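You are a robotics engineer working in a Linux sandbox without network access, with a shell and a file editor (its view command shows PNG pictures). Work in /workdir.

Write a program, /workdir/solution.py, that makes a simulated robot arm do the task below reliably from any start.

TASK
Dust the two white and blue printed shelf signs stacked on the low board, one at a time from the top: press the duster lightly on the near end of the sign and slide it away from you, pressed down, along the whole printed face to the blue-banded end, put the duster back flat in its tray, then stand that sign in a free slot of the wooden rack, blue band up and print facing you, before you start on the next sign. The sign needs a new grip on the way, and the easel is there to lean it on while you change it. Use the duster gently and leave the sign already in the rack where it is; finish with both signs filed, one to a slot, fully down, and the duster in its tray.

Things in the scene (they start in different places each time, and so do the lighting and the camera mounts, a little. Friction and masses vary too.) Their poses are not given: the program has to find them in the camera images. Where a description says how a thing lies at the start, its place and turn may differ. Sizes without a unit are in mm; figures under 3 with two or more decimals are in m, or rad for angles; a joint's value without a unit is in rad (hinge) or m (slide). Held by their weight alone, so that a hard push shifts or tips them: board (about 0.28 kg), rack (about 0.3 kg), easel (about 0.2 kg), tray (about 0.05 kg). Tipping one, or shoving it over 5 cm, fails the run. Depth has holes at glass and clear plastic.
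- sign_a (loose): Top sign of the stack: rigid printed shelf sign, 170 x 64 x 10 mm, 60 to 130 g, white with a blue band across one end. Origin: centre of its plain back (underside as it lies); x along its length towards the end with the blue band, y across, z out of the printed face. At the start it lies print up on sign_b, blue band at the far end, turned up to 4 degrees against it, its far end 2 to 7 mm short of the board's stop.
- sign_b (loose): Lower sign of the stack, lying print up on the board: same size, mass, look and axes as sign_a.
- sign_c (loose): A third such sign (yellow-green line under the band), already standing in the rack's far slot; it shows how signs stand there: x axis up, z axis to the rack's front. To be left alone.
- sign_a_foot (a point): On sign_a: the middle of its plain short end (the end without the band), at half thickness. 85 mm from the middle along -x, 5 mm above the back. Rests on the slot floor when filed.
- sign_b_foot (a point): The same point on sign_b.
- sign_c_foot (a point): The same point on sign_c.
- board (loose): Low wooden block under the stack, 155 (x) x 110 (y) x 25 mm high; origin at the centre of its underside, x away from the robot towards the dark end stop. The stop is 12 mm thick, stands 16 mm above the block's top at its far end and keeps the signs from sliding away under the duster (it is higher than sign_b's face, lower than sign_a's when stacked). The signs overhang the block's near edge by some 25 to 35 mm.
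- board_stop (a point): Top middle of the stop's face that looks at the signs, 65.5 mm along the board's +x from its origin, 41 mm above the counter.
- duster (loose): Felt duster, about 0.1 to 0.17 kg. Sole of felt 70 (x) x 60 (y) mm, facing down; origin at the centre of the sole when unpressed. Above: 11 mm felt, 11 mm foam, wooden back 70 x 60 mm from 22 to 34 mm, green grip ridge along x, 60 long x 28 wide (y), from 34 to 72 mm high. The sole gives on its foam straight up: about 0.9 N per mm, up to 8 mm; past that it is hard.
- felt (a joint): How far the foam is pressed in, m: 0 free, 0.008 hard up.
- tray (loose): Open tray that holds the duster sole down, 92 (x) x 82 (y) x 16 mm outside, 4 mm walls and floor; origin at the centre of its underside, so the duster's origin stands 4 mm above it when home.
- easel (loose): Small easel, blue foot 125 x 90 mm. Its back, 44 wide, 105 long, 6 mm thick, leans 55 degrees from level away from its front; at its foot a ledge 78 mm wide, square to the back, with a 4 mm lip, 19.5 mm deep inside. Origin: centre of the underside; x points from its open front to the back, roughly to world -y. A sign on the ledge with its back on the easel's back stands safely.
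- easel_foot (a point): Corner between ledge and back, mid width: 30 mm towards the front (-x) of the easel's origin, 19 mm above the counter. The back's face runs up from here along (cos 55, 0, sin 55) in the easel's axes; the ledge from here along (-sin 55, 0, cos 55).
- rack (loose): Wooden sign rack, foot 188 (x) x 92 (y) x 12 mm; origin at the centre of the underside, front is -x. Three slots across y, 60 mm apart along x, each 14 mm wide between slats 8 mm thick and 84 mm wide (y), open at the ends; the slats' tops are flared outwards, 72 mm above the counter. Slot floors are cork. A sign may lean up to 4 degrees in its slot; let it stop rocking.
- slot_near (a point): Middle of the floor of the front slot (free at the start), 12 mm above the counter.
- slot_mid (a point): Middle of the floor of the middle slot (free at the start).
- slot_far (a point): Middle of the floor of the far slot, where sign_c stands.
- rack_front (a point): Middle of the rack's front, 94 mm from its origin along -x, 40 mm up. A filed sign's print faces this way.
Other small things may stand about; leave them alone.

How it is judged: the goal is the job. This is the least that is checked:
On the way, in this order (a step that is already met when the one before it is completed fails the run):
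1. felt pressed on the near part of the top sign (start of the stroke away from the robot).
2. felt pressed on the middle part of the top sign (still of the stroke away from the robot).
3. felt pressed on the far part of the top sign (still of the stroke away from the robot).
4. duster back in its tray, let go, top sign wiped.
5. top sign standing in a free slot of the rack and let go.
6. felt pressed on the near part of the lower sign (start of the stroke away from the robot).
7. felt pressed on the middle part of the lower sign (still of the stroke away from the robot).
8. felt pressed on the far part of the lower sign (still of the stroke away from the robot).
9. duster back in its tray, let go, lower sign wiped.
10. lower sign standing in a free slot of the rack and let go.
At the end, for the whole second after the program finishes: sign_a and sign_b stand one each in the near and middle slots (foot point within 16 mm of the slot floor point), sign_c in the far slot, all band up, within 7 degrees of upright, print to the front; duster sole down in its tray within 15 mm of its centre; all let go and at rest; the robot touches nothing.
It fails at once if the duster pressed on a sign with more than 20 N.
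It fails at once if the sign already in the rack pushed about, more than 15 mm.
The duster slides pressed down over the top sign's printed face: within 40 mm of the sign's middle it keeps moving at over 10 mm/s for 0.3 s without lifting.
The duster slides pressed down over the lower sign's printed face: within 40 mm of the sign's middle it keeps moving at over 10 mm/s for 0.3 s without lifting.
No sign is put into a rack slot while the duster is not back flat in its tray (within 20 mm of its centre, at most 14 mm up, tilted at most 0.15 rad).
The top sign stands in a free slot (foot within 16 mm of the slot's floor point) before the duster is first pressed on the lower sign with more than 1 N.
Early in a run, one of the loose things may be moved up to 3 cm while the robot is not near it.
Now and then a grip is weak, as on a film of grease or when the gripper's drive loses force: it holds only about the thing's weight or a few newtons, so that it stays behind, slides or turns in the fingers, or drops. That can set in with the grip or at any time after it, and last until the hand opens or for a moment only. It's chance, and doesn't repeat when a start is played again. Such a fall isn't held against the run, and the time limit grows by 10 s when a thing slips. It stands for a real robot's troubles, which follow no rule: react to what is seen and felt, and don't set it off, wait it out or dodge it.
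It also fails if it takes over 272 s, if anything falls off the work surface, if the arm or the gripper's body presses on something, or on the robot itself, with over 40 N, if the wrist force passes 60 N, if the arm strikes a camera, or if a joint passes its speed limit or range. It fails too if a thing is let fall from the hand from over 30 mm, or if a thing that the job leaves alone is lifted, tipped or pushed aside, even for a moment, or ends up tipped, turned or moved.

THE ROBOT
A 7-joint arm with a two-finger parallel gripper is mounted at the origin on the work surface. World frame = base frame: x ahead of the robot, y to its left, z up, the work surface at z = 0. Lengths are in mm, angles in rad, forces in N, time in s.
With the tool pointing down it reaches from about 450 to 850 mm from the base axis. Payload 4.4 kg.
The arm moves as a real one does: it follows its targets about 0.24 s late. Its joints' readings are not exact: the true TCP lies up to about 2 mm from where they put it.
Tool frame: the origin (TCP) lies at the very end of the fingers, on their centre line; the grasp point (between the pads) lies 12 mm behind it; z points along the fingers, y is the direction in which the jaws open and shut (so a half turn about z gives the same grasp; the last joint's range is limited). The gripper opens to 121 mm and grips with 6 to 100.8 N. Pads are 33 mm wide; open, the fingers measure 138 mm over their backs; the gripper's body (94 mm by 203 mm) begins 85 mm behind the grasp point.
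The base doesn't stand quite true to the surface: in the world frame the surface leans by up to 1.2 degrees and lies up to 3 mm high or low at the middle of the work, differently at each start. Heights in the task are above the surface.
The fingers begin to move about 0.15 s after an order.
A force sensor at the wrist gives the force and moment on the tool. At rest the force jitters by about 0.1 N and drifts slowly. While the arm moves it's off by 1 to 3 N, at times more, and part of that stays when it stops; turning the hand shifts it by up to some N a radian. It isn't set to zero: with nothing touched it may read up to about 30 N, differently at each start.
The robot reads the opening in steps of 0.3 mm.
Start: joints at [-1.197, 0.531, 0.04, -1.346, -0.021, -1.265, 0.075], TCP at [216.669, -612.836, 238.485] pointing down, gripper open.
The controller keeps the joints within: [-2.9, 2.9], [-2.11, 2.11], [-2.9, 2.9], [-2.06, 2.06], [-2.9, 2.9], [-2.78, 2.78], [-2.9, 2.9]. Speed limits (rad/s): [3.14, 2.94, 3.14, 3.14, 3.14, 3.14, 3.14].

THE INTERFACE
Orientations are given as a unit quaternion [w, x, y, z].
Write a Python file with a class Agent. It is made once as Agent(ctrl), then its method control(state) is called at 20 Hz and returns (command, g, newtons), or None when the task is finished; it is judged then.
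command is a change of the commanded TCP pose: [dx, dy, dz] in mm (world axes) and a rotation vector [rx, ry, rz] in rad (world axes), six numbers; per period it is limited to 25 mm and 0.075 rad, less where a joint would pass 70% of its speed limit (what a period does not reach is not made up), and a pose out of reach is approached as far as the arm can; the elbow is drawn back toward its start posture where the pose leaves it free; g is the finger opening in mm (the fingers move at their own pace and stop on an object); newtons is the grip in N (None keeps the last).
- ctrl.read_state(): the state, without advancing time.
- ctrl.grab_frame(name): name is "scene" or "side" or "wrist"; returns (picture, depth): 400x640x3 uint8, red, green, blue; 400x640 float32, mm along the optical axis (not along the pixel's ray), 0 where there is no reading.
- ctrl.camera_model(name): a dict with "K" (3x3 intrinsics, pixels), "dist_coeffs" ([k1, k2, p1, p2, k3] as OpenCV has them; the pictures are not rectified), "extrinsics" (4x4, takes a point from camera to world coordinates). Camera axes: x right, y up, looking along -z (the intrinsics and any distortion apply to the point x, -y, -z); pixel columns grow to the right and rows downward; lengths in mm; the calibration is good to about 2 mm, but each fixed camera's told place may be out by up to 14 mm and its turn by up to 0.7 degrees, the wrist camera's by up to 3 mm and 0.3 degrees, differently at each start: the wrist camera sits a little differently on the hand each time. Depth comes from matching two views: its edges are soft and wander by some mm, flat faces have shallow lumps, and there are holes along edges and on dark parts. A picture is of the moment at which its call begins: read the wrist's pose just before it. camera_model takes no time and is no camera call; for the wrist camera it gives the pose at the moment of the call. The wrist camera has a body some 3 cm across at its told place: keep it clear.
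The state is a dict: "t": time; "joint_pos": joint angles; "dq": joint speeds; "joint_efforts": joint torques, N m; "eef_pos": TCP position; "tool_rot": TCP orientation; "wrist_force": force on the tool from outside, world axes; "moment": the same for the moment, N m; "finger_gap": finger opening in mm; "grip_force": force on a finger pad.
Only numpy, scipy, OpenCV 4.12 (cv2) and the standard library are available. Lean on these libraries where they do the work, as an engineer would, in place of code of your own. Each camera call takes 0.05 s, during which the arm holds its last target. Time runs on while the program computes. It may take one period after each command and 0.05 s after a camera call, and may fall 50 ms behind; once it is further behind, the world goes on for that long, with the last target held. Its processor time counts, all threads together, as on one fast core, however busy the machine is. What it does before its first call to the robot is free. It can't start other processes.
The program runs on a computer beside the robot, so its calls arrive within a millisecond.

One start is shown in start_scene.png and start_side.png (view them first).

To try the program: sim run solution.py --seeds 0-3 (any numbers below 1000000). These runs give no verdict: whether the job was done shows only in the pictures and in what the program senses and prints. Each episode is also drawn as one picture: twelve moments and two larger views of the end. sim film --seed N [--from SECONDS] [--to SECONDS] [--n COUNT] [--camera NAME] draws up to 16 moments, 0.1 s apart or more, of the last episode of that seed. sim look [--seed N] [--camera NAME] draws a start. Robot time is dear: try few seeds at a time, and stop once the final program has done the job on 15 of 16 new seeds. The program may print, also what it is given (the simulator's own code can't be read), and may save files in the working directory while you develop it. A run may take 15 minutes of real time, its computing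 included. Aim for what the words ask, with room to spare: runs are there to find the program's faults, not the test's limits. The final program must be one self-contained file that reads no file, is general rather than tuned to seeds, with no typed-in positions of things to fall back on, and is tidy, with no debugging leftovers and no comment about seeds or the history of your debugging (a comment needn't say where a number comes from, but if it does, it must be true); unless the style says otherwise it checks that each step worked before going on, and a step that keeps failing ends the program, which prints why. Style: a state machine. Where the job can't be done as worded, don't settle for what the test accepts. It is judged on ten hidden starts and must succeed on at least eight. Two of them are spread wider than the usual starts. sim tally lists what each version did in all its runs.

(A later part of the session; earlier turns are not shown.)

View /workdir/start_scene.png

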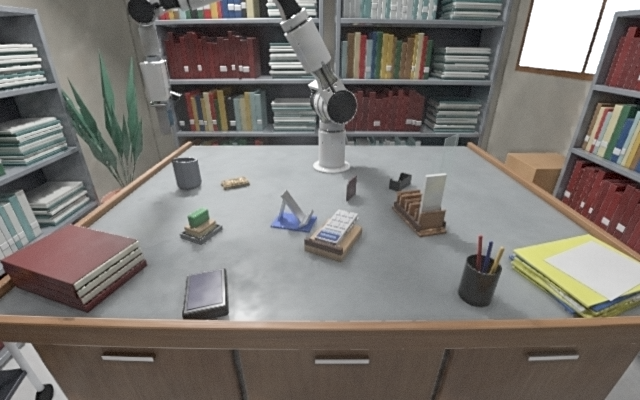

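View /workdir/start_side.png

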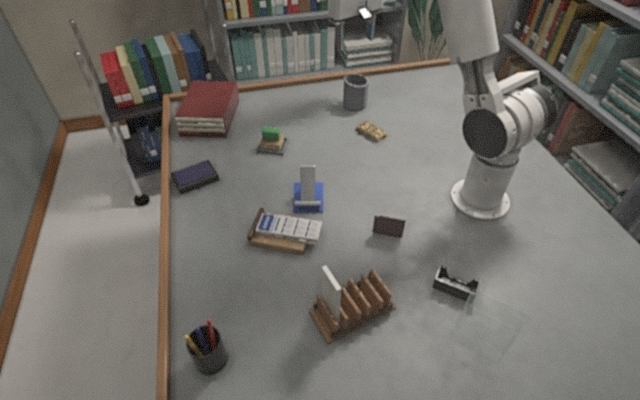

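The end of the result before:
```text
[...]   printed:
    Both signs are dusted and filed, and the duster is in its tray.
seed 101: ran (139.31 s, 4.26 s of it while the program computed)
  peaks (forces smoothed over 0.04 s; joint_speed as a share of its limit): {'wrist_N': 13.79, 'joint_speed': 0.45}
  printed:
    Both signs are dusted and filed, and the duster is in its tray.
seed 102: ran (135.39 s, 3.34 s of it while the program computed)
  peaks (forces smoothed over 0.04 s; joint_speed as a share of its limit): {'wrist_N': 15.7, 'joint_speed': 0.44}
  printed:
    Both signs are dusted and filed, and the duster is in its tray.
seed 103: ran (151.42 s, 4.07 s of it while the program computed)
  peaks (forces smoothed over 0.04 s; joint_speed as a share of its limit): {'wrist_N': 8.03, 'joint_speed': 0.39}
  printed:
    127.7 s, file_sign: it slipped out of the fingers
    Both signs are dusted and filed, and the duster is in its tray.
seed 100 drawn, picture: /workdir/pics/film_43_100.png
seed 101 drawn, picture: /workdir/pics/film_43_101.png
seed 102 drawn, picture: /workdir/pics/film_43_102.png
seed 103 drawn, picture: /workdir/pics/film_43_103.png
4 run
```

```bash
cd /workdir; sim film --seed 103 --from 124 --to 140 --n 12 --camera side; sim run solution.py --seeds 104-107
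```

```text
picture: /workdir/pics/part_2_103.png
seed 104: ran (171.71 s, 4.61 s of it while the program computed)
  peaks (forces smoothed over 0.04 s; joint_speed as a share of its limit): {'wrist_N': 8.56, 'joint_speed': 0.4}
  printed:
    56.1 s, lean_sign: the sign's place is out of reach with this grip
    58.6 s, lean_sign: the sign's place is out of reach with this grip
    Both signs are dusted and filed, and the duster is in its tray.
seed 105: ran (138.62 s, 4.33 s of it while the program computed)
  peaks (forces smoothed over 0.04 s; joint_speed as a share of its limit): {'wrist_N': 19.27, 'joint_speed': 0.41}
  printed:
    Both signs are dusted and filed, and the duster is in its tray.
seed 106: ran (186.76 s, 5.76 s of it while the program computed)
  peaks (forces smoothed over 0.04 s; joint_speed as a share of its limit): {'wrist_N': 15.1, 'joint_speed': 0.43}
  printed:
    Both signs are dusted and filed, and the duster is in its tray.
seed 107: ran (137.88 s, 3.63 s of it while the program computed)
  peaks (forces smoothed over 0.04 s; joint_speed as a share of its limit): {'wrist_N': 13.33, 'joint_speed': 0.46}
  printed:
    Both signs are dusted and filed, and the duster is in its tray.
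seed 104 drawn, picture: /workdir/pics/film_47_104.png
seed 105 drawn, picture: /workdir/pics/film_47_105.png
seed 106 drawn, picture: /workdir/pics/film_47_106.png
seed 107 drawn, picture: /workdir/pics/film_47_107.png
4 run
```

View /workdir/pics/part_2_103.png

View /workdir/pics/film_47_106.png

```bash
cd /workdir; cp $(sim film --seed 104 --from 47 --to 86 --n 16 --camera side | awk '{print $2}') pics/a.png; cp $(sim film --seed 100 --from 23 --to 31 --n 8 --camera wrist | awk '{print $2}') pics/b.png
```

View /workdir/pics/a.png

View /workdir/pics/b.png

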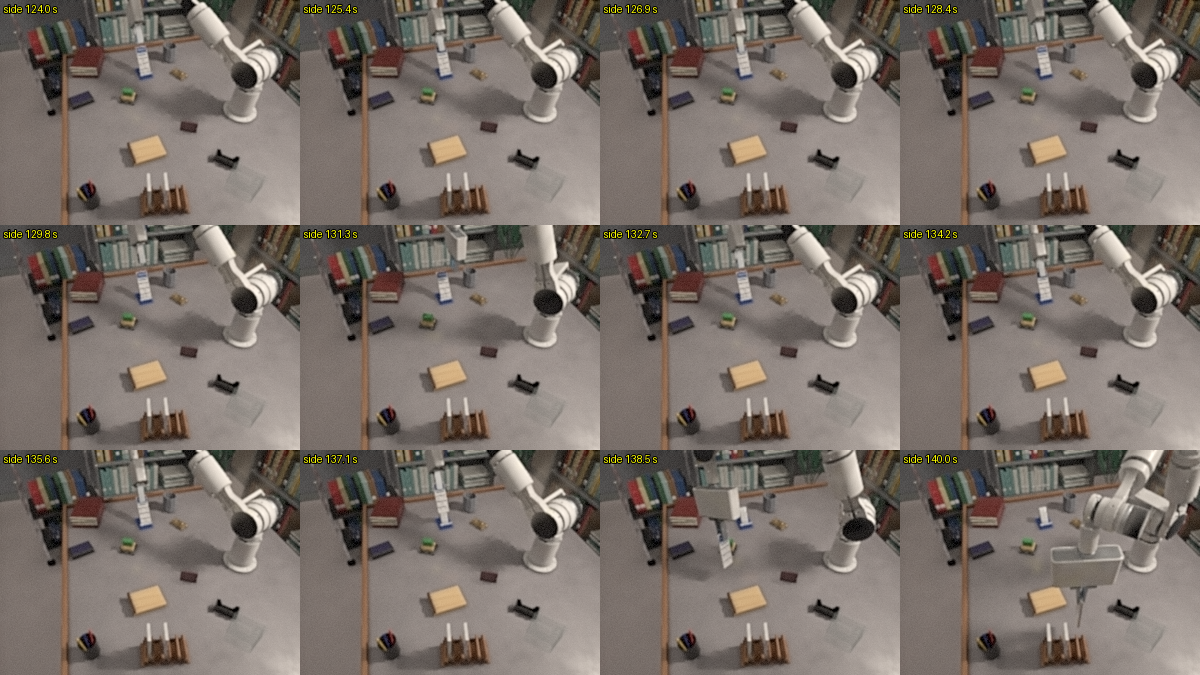

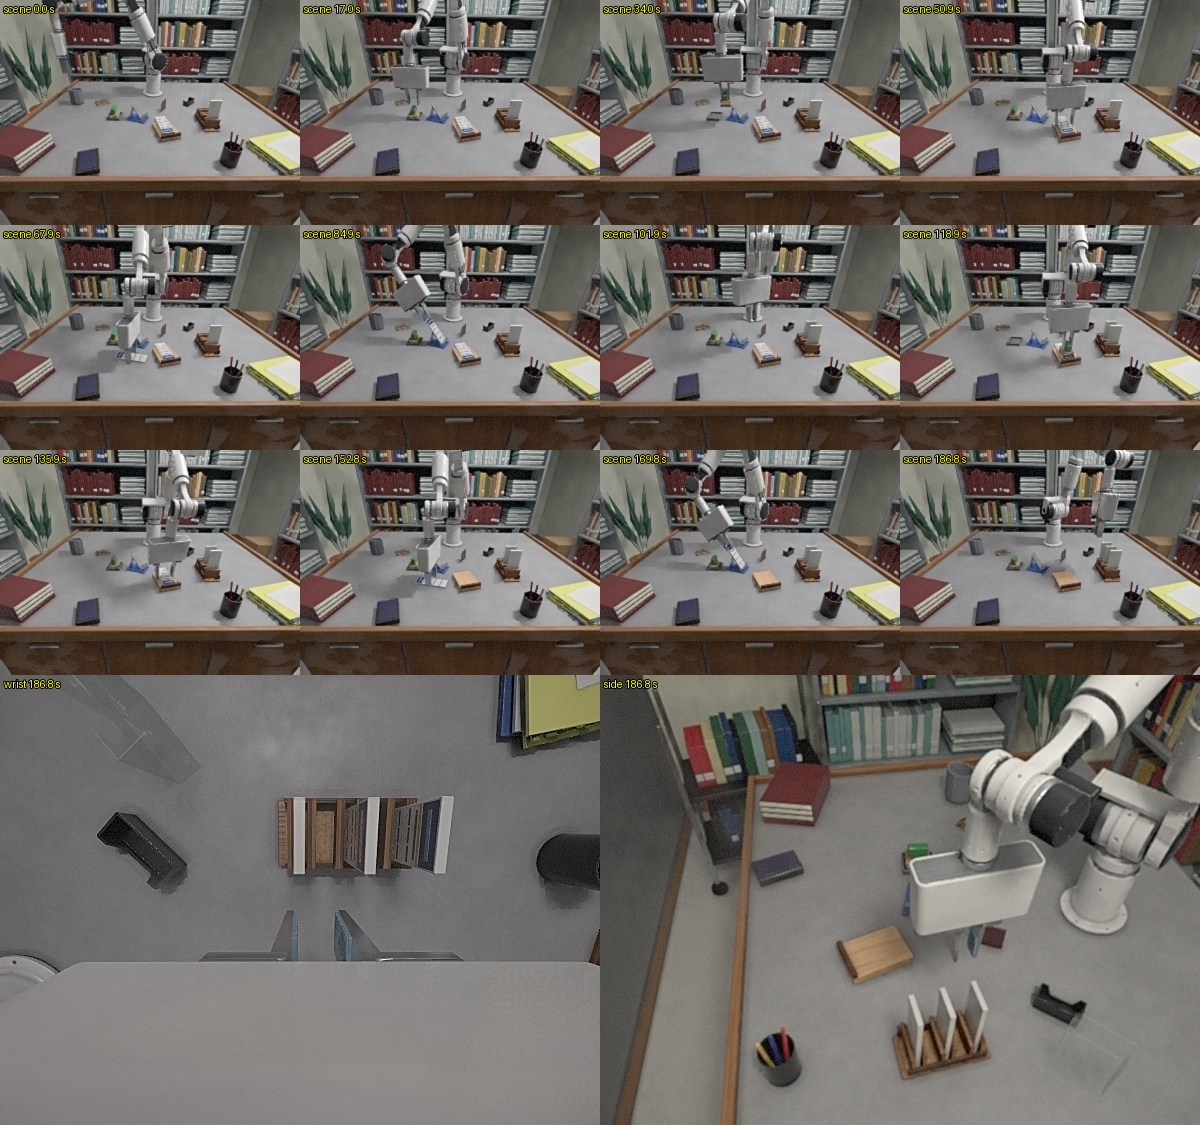

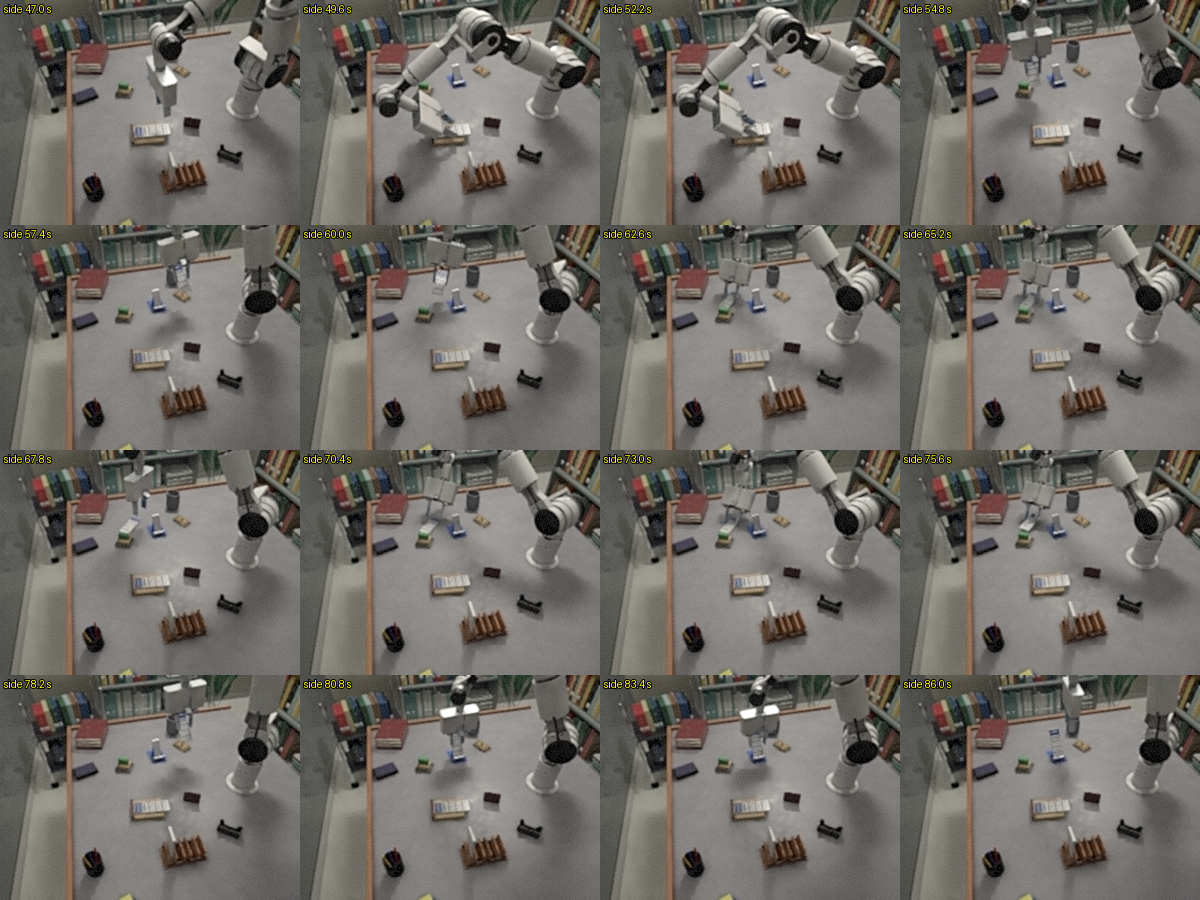

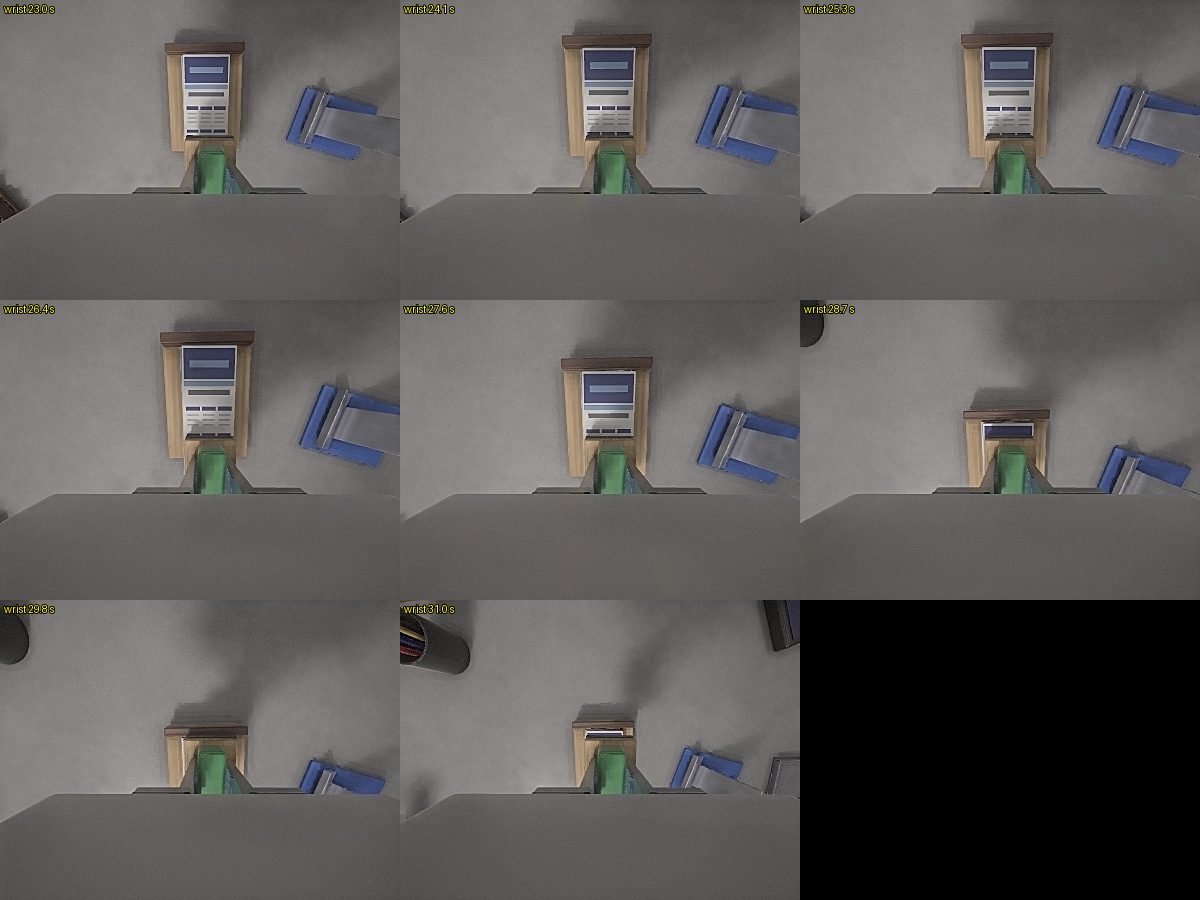

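```bash
cd /workdir; sim run solution.py --seeds 108-111; sim run solution.py --seeds 112-115
```

```text
seed 108: ran (150.83 s, 4.18 s of it while the program computed)
  peaks (forces smoothed over 0.04 s; joint_speed as a share of its limit): {'wrist_N': 13.05, 'joint_speed': 0.38}
  printed:
    Both signs are dusted and filed, and the duster is in its tray.
seed 109: ran (144.45 s, 4.1 s of it while the program computed)
  peaks (forces smoothed over 0.04 s; joint_speed as a share of its limit): {'wrist_N': 16.03, 'joint_speed': 0.39}
  printed:
    Both signs are dusted and filed, and the duster is in its tray.
seed 110: ran (168.54 s, 7.84 s of it while the program computed)
  peaks (forces smoothed over 0.04 s; joint_speed as a share of its limit): {'wrist_N': 12.24, 'joint_speed': 0.35}
  printed:
    Both signs are dusted and filed, and the duster is in its tray.
seed 111: ran (157.28 s, 3.83 s of it while the program computed)
  peaks (forces smoothed over 0.04 s; joint_speed as a share of its limit): {'wrist_N': 11.61, 'joint_speed': 0.45}
  printed:
    108.8 s, take_sign: it slipped out of the fingers
    117.6 s, take_sign: it slipped out of the fingers
    Both signs are dusted and filed, and the duster is in its tray.
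seed 108 drawn, picture: /workdir/pics/film_51_108.png
seed 109 drawn, picture: /workdir/pics/film_51_109.png
seed 110 drawn, picture: /workdir/pics/film_51_110.png
seed 111 drawn, picture: /workdir/pics/film_51_111.png
4 run
seed 112: ran (137.73 s, 3.98 s of it while the program computed)
  peaks (forces smoothed over 0.04 s; joint_speed as a share of its limit): {'wrist_N': 16.28, 'joint_speed': 0.43}
  printed:
    Both signs are dusted and filed, and the duster is in its tray.
seed 113: ran (140.07 s, 3.82 s of it while the program computed)
  peaks (forces smoothed over 0.04 s; joint_speed as a share of its limit): {'wrist_N': 12.1, 'joint_speed': 0.37}
  printed:
    Both signs are dusted and filed, and the duster is in its tray.
seed 114: ran (184.82 s, 5.87 s of it while the program computed)
  peaks (forces smoothed over 0.04 s; joint_speed as a share of its limit): {'wrist_N': 12.27, 'joint_speed': 0.4}
  printed:
    Both signs are dusted and filed, and the duster is in its tray.
seed 115: ran (141.58 s, 4.08 s of it while the program computed)
  peaks (forces smoothed over 0.04 s; joint_speed as a share of its limit): {'wrist_N': 12.8, 'joint_speed': 0.37}
  printed:
    Both signs are dusted and filed, and the duster is in its tray.
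seed 112 drawn, picture: /workdir/pics/film_55_112.png
seed 113 drawn, picture: /workdir/pics/film_55_113.png
seed 114 drawn, picture: /workdir/pics/film_55_114.png
seed 115 drawn, picture: /workdir/pics/film_55_115.png
4 run
```

```bash
cd /workdir; python3 - <<'E'
import cv2,glob,numpy as np
I=[]
for s in range(100,116):
    im=cv2.imread(glob.glob(f'pics/film_*_{s}.png')[0])
    t=np.hstack([np.vstack([cv2.resize(im[90:185,50:270],(440,190)),cv2.resize(im[540:635,950:1170],(440,190))]),cv2.resize(im[740:930,260:480],(440,380))])
    I.append(cv2.putText(t,str(s),(450,25),0,.8,(0,255,255),2))
for k in (0,1): cv2.imwrite(f'pics/e{k}.png',np.vstack([np.hstack(I[i:i+2]) for i in range(8*k,8*k+8,2)]))
E
cp $(sim film --seed 111 --from 106.5 --to 129 --n 16 --camera wrist | awk '{print $2}') pics/a.png; sim tally | tail -30
```

View /workdir/pics/e0.png

View /workdir/pics/e1.png

View /workdir/pics/a.png

```text
version 1, dev/explore.py: 2 runs, on seeds 0-1; peak wrist force 1 N, highest fall 0 mm, largest shift of a thing to be left alone 0 mm
version 2, dev/dbg.py: 1 runs, on seeds 1; peak wrist force 13 N, highest fall 0 mm, largest shift of a thing to be left alone 2 mm
version 3, dev/dbg.py: 4 runs, on seeds 19-22; peak wrist force 20 N, highest fall 0 mm, largest shift of a thing to be left alone 1 mm
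version 4, dev/dbg.py: 4 runs, on seeds 14-15,19-20; peak wrist force 29 N, highest fall 63 mm, largest shift of a thing to be left alone 12 mm
version 5, dev/dbg.py: 4 runs, on seeds 3,8,15,20; peak wrist force 14 N, highest fall 0 mm, largest shift of a thing to be left alone 5 mm
version 6, dev/dbg.py: 4 runs, on seeds 1,8,14,21; peak wrist force 17 N, highest fall 40 mm, largest shift of a thing to be left alone 13 mm
version 7, dev/dbg.py: 4 runs, on seeds 1,8,14,21; peak wrist force 18 N, highest fall 54 mm, largest shift of a thing to be left alone 10 mm
version 8, dev/dbg.py: 4 runs, on seeds 1,8,14,21; peak wrist force 44 N, highest fall 70 mm, largest shift of a thing to be left alone 9 mm
version 9, dev/dbg.py: 4 runs, on seeds 4,8,14,21; peak wrist force 0 N, highest fall 0 mm, largest shift of a thing to be left alone 0 mm
version 10, dev/dbg.py: 4 runs, on seeds 4,8,14,21; peak wrist force 18 N, highest fall 35 mm, largest shift of a thing to be left alone 3 mm
version 11, dev/dbg.py: 4 runs, on seeds 9,14,16,21; peak wrist force 14 N, highest fall 42 mm, largest shift of a thing to be left alone 4 mm
version 12, solution.py as it stands: 16 runs, on seeds 100-115; peak wrist force 19 N, highest fall 10 mm, largest shift of a thing to be left alone 4 mm
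```

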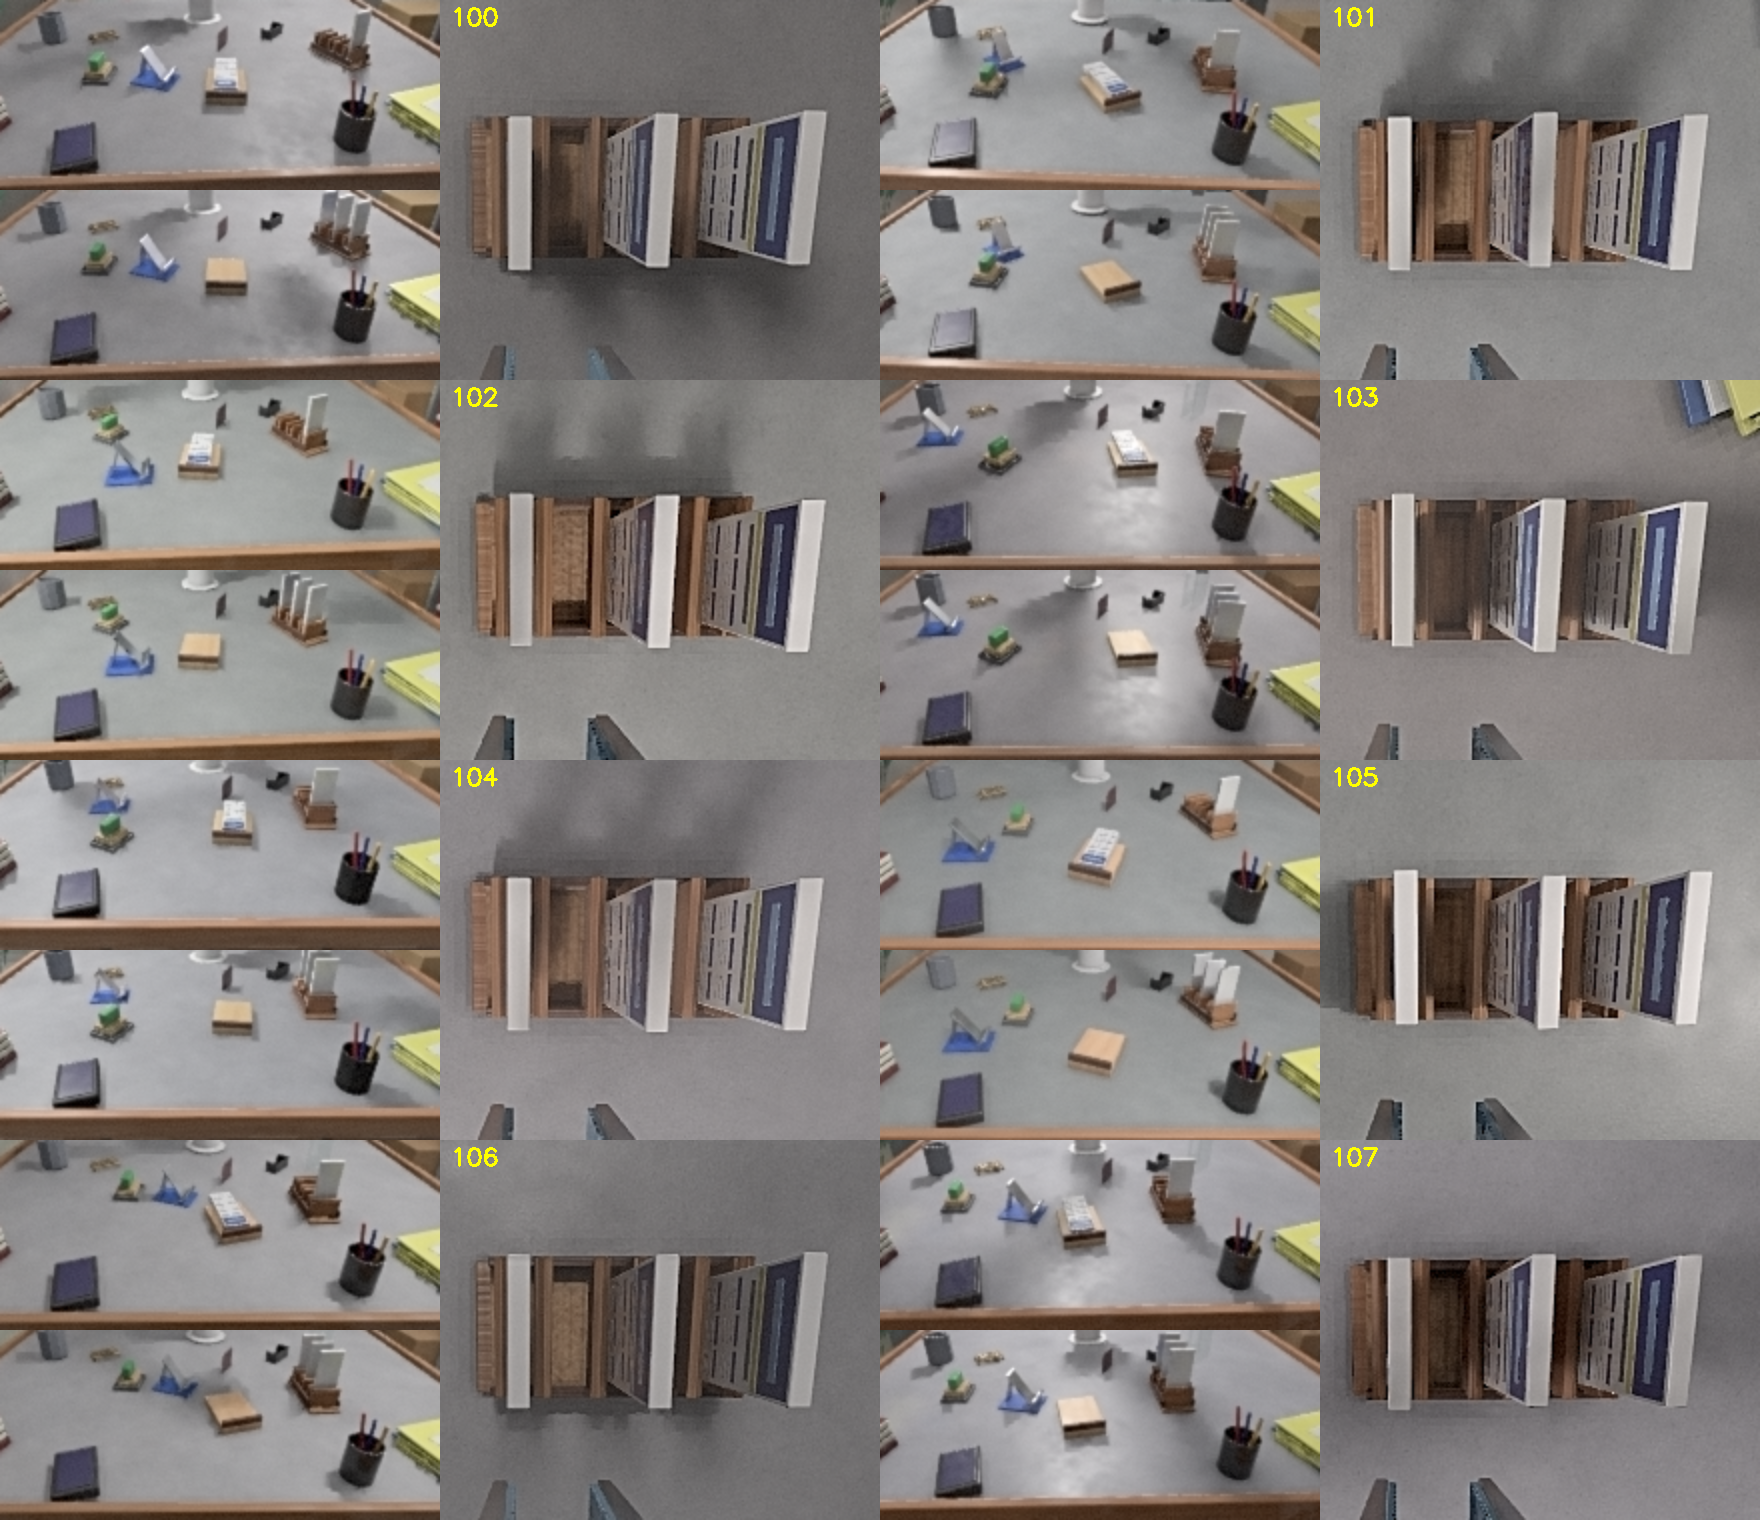

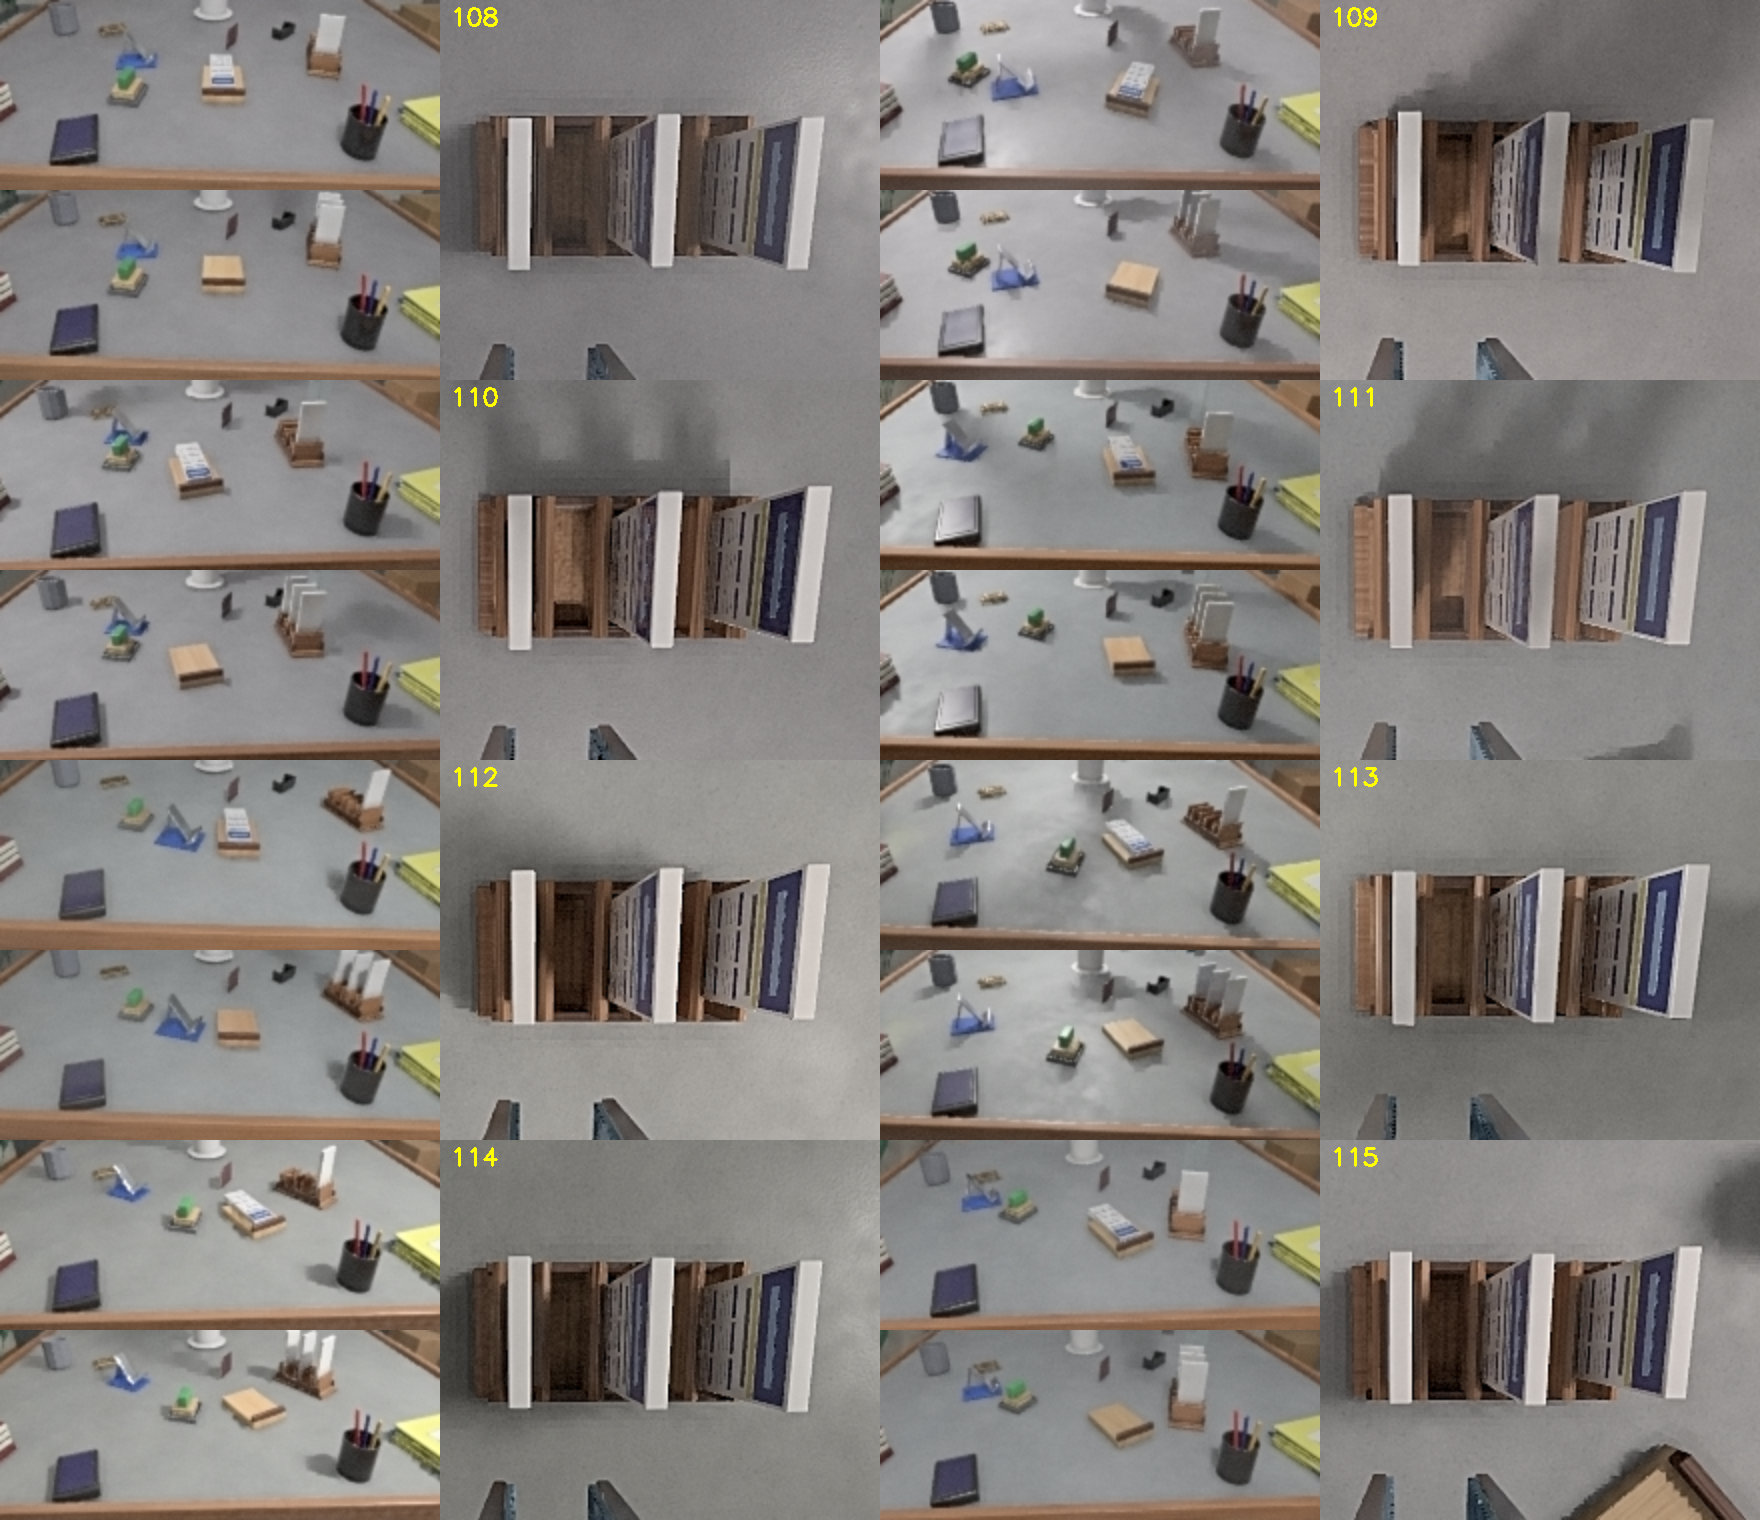

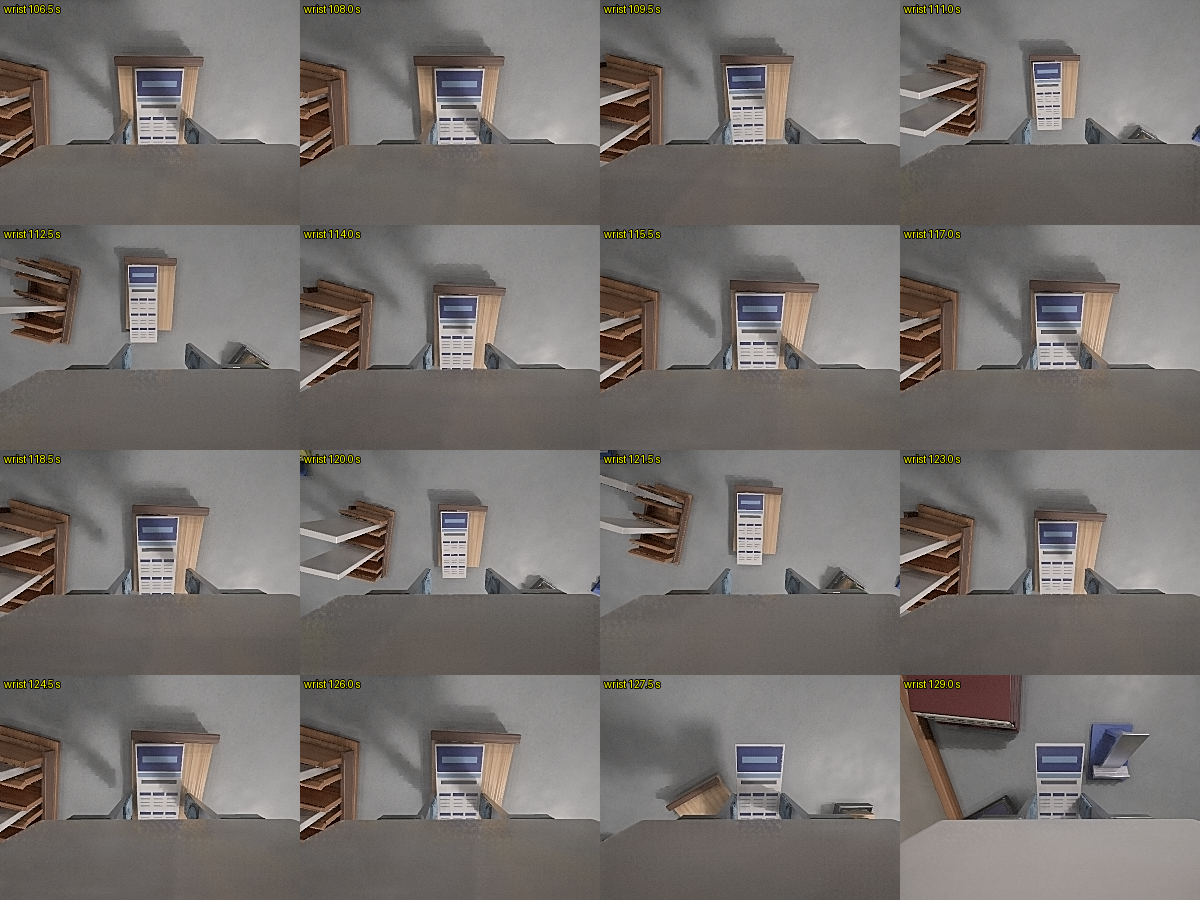

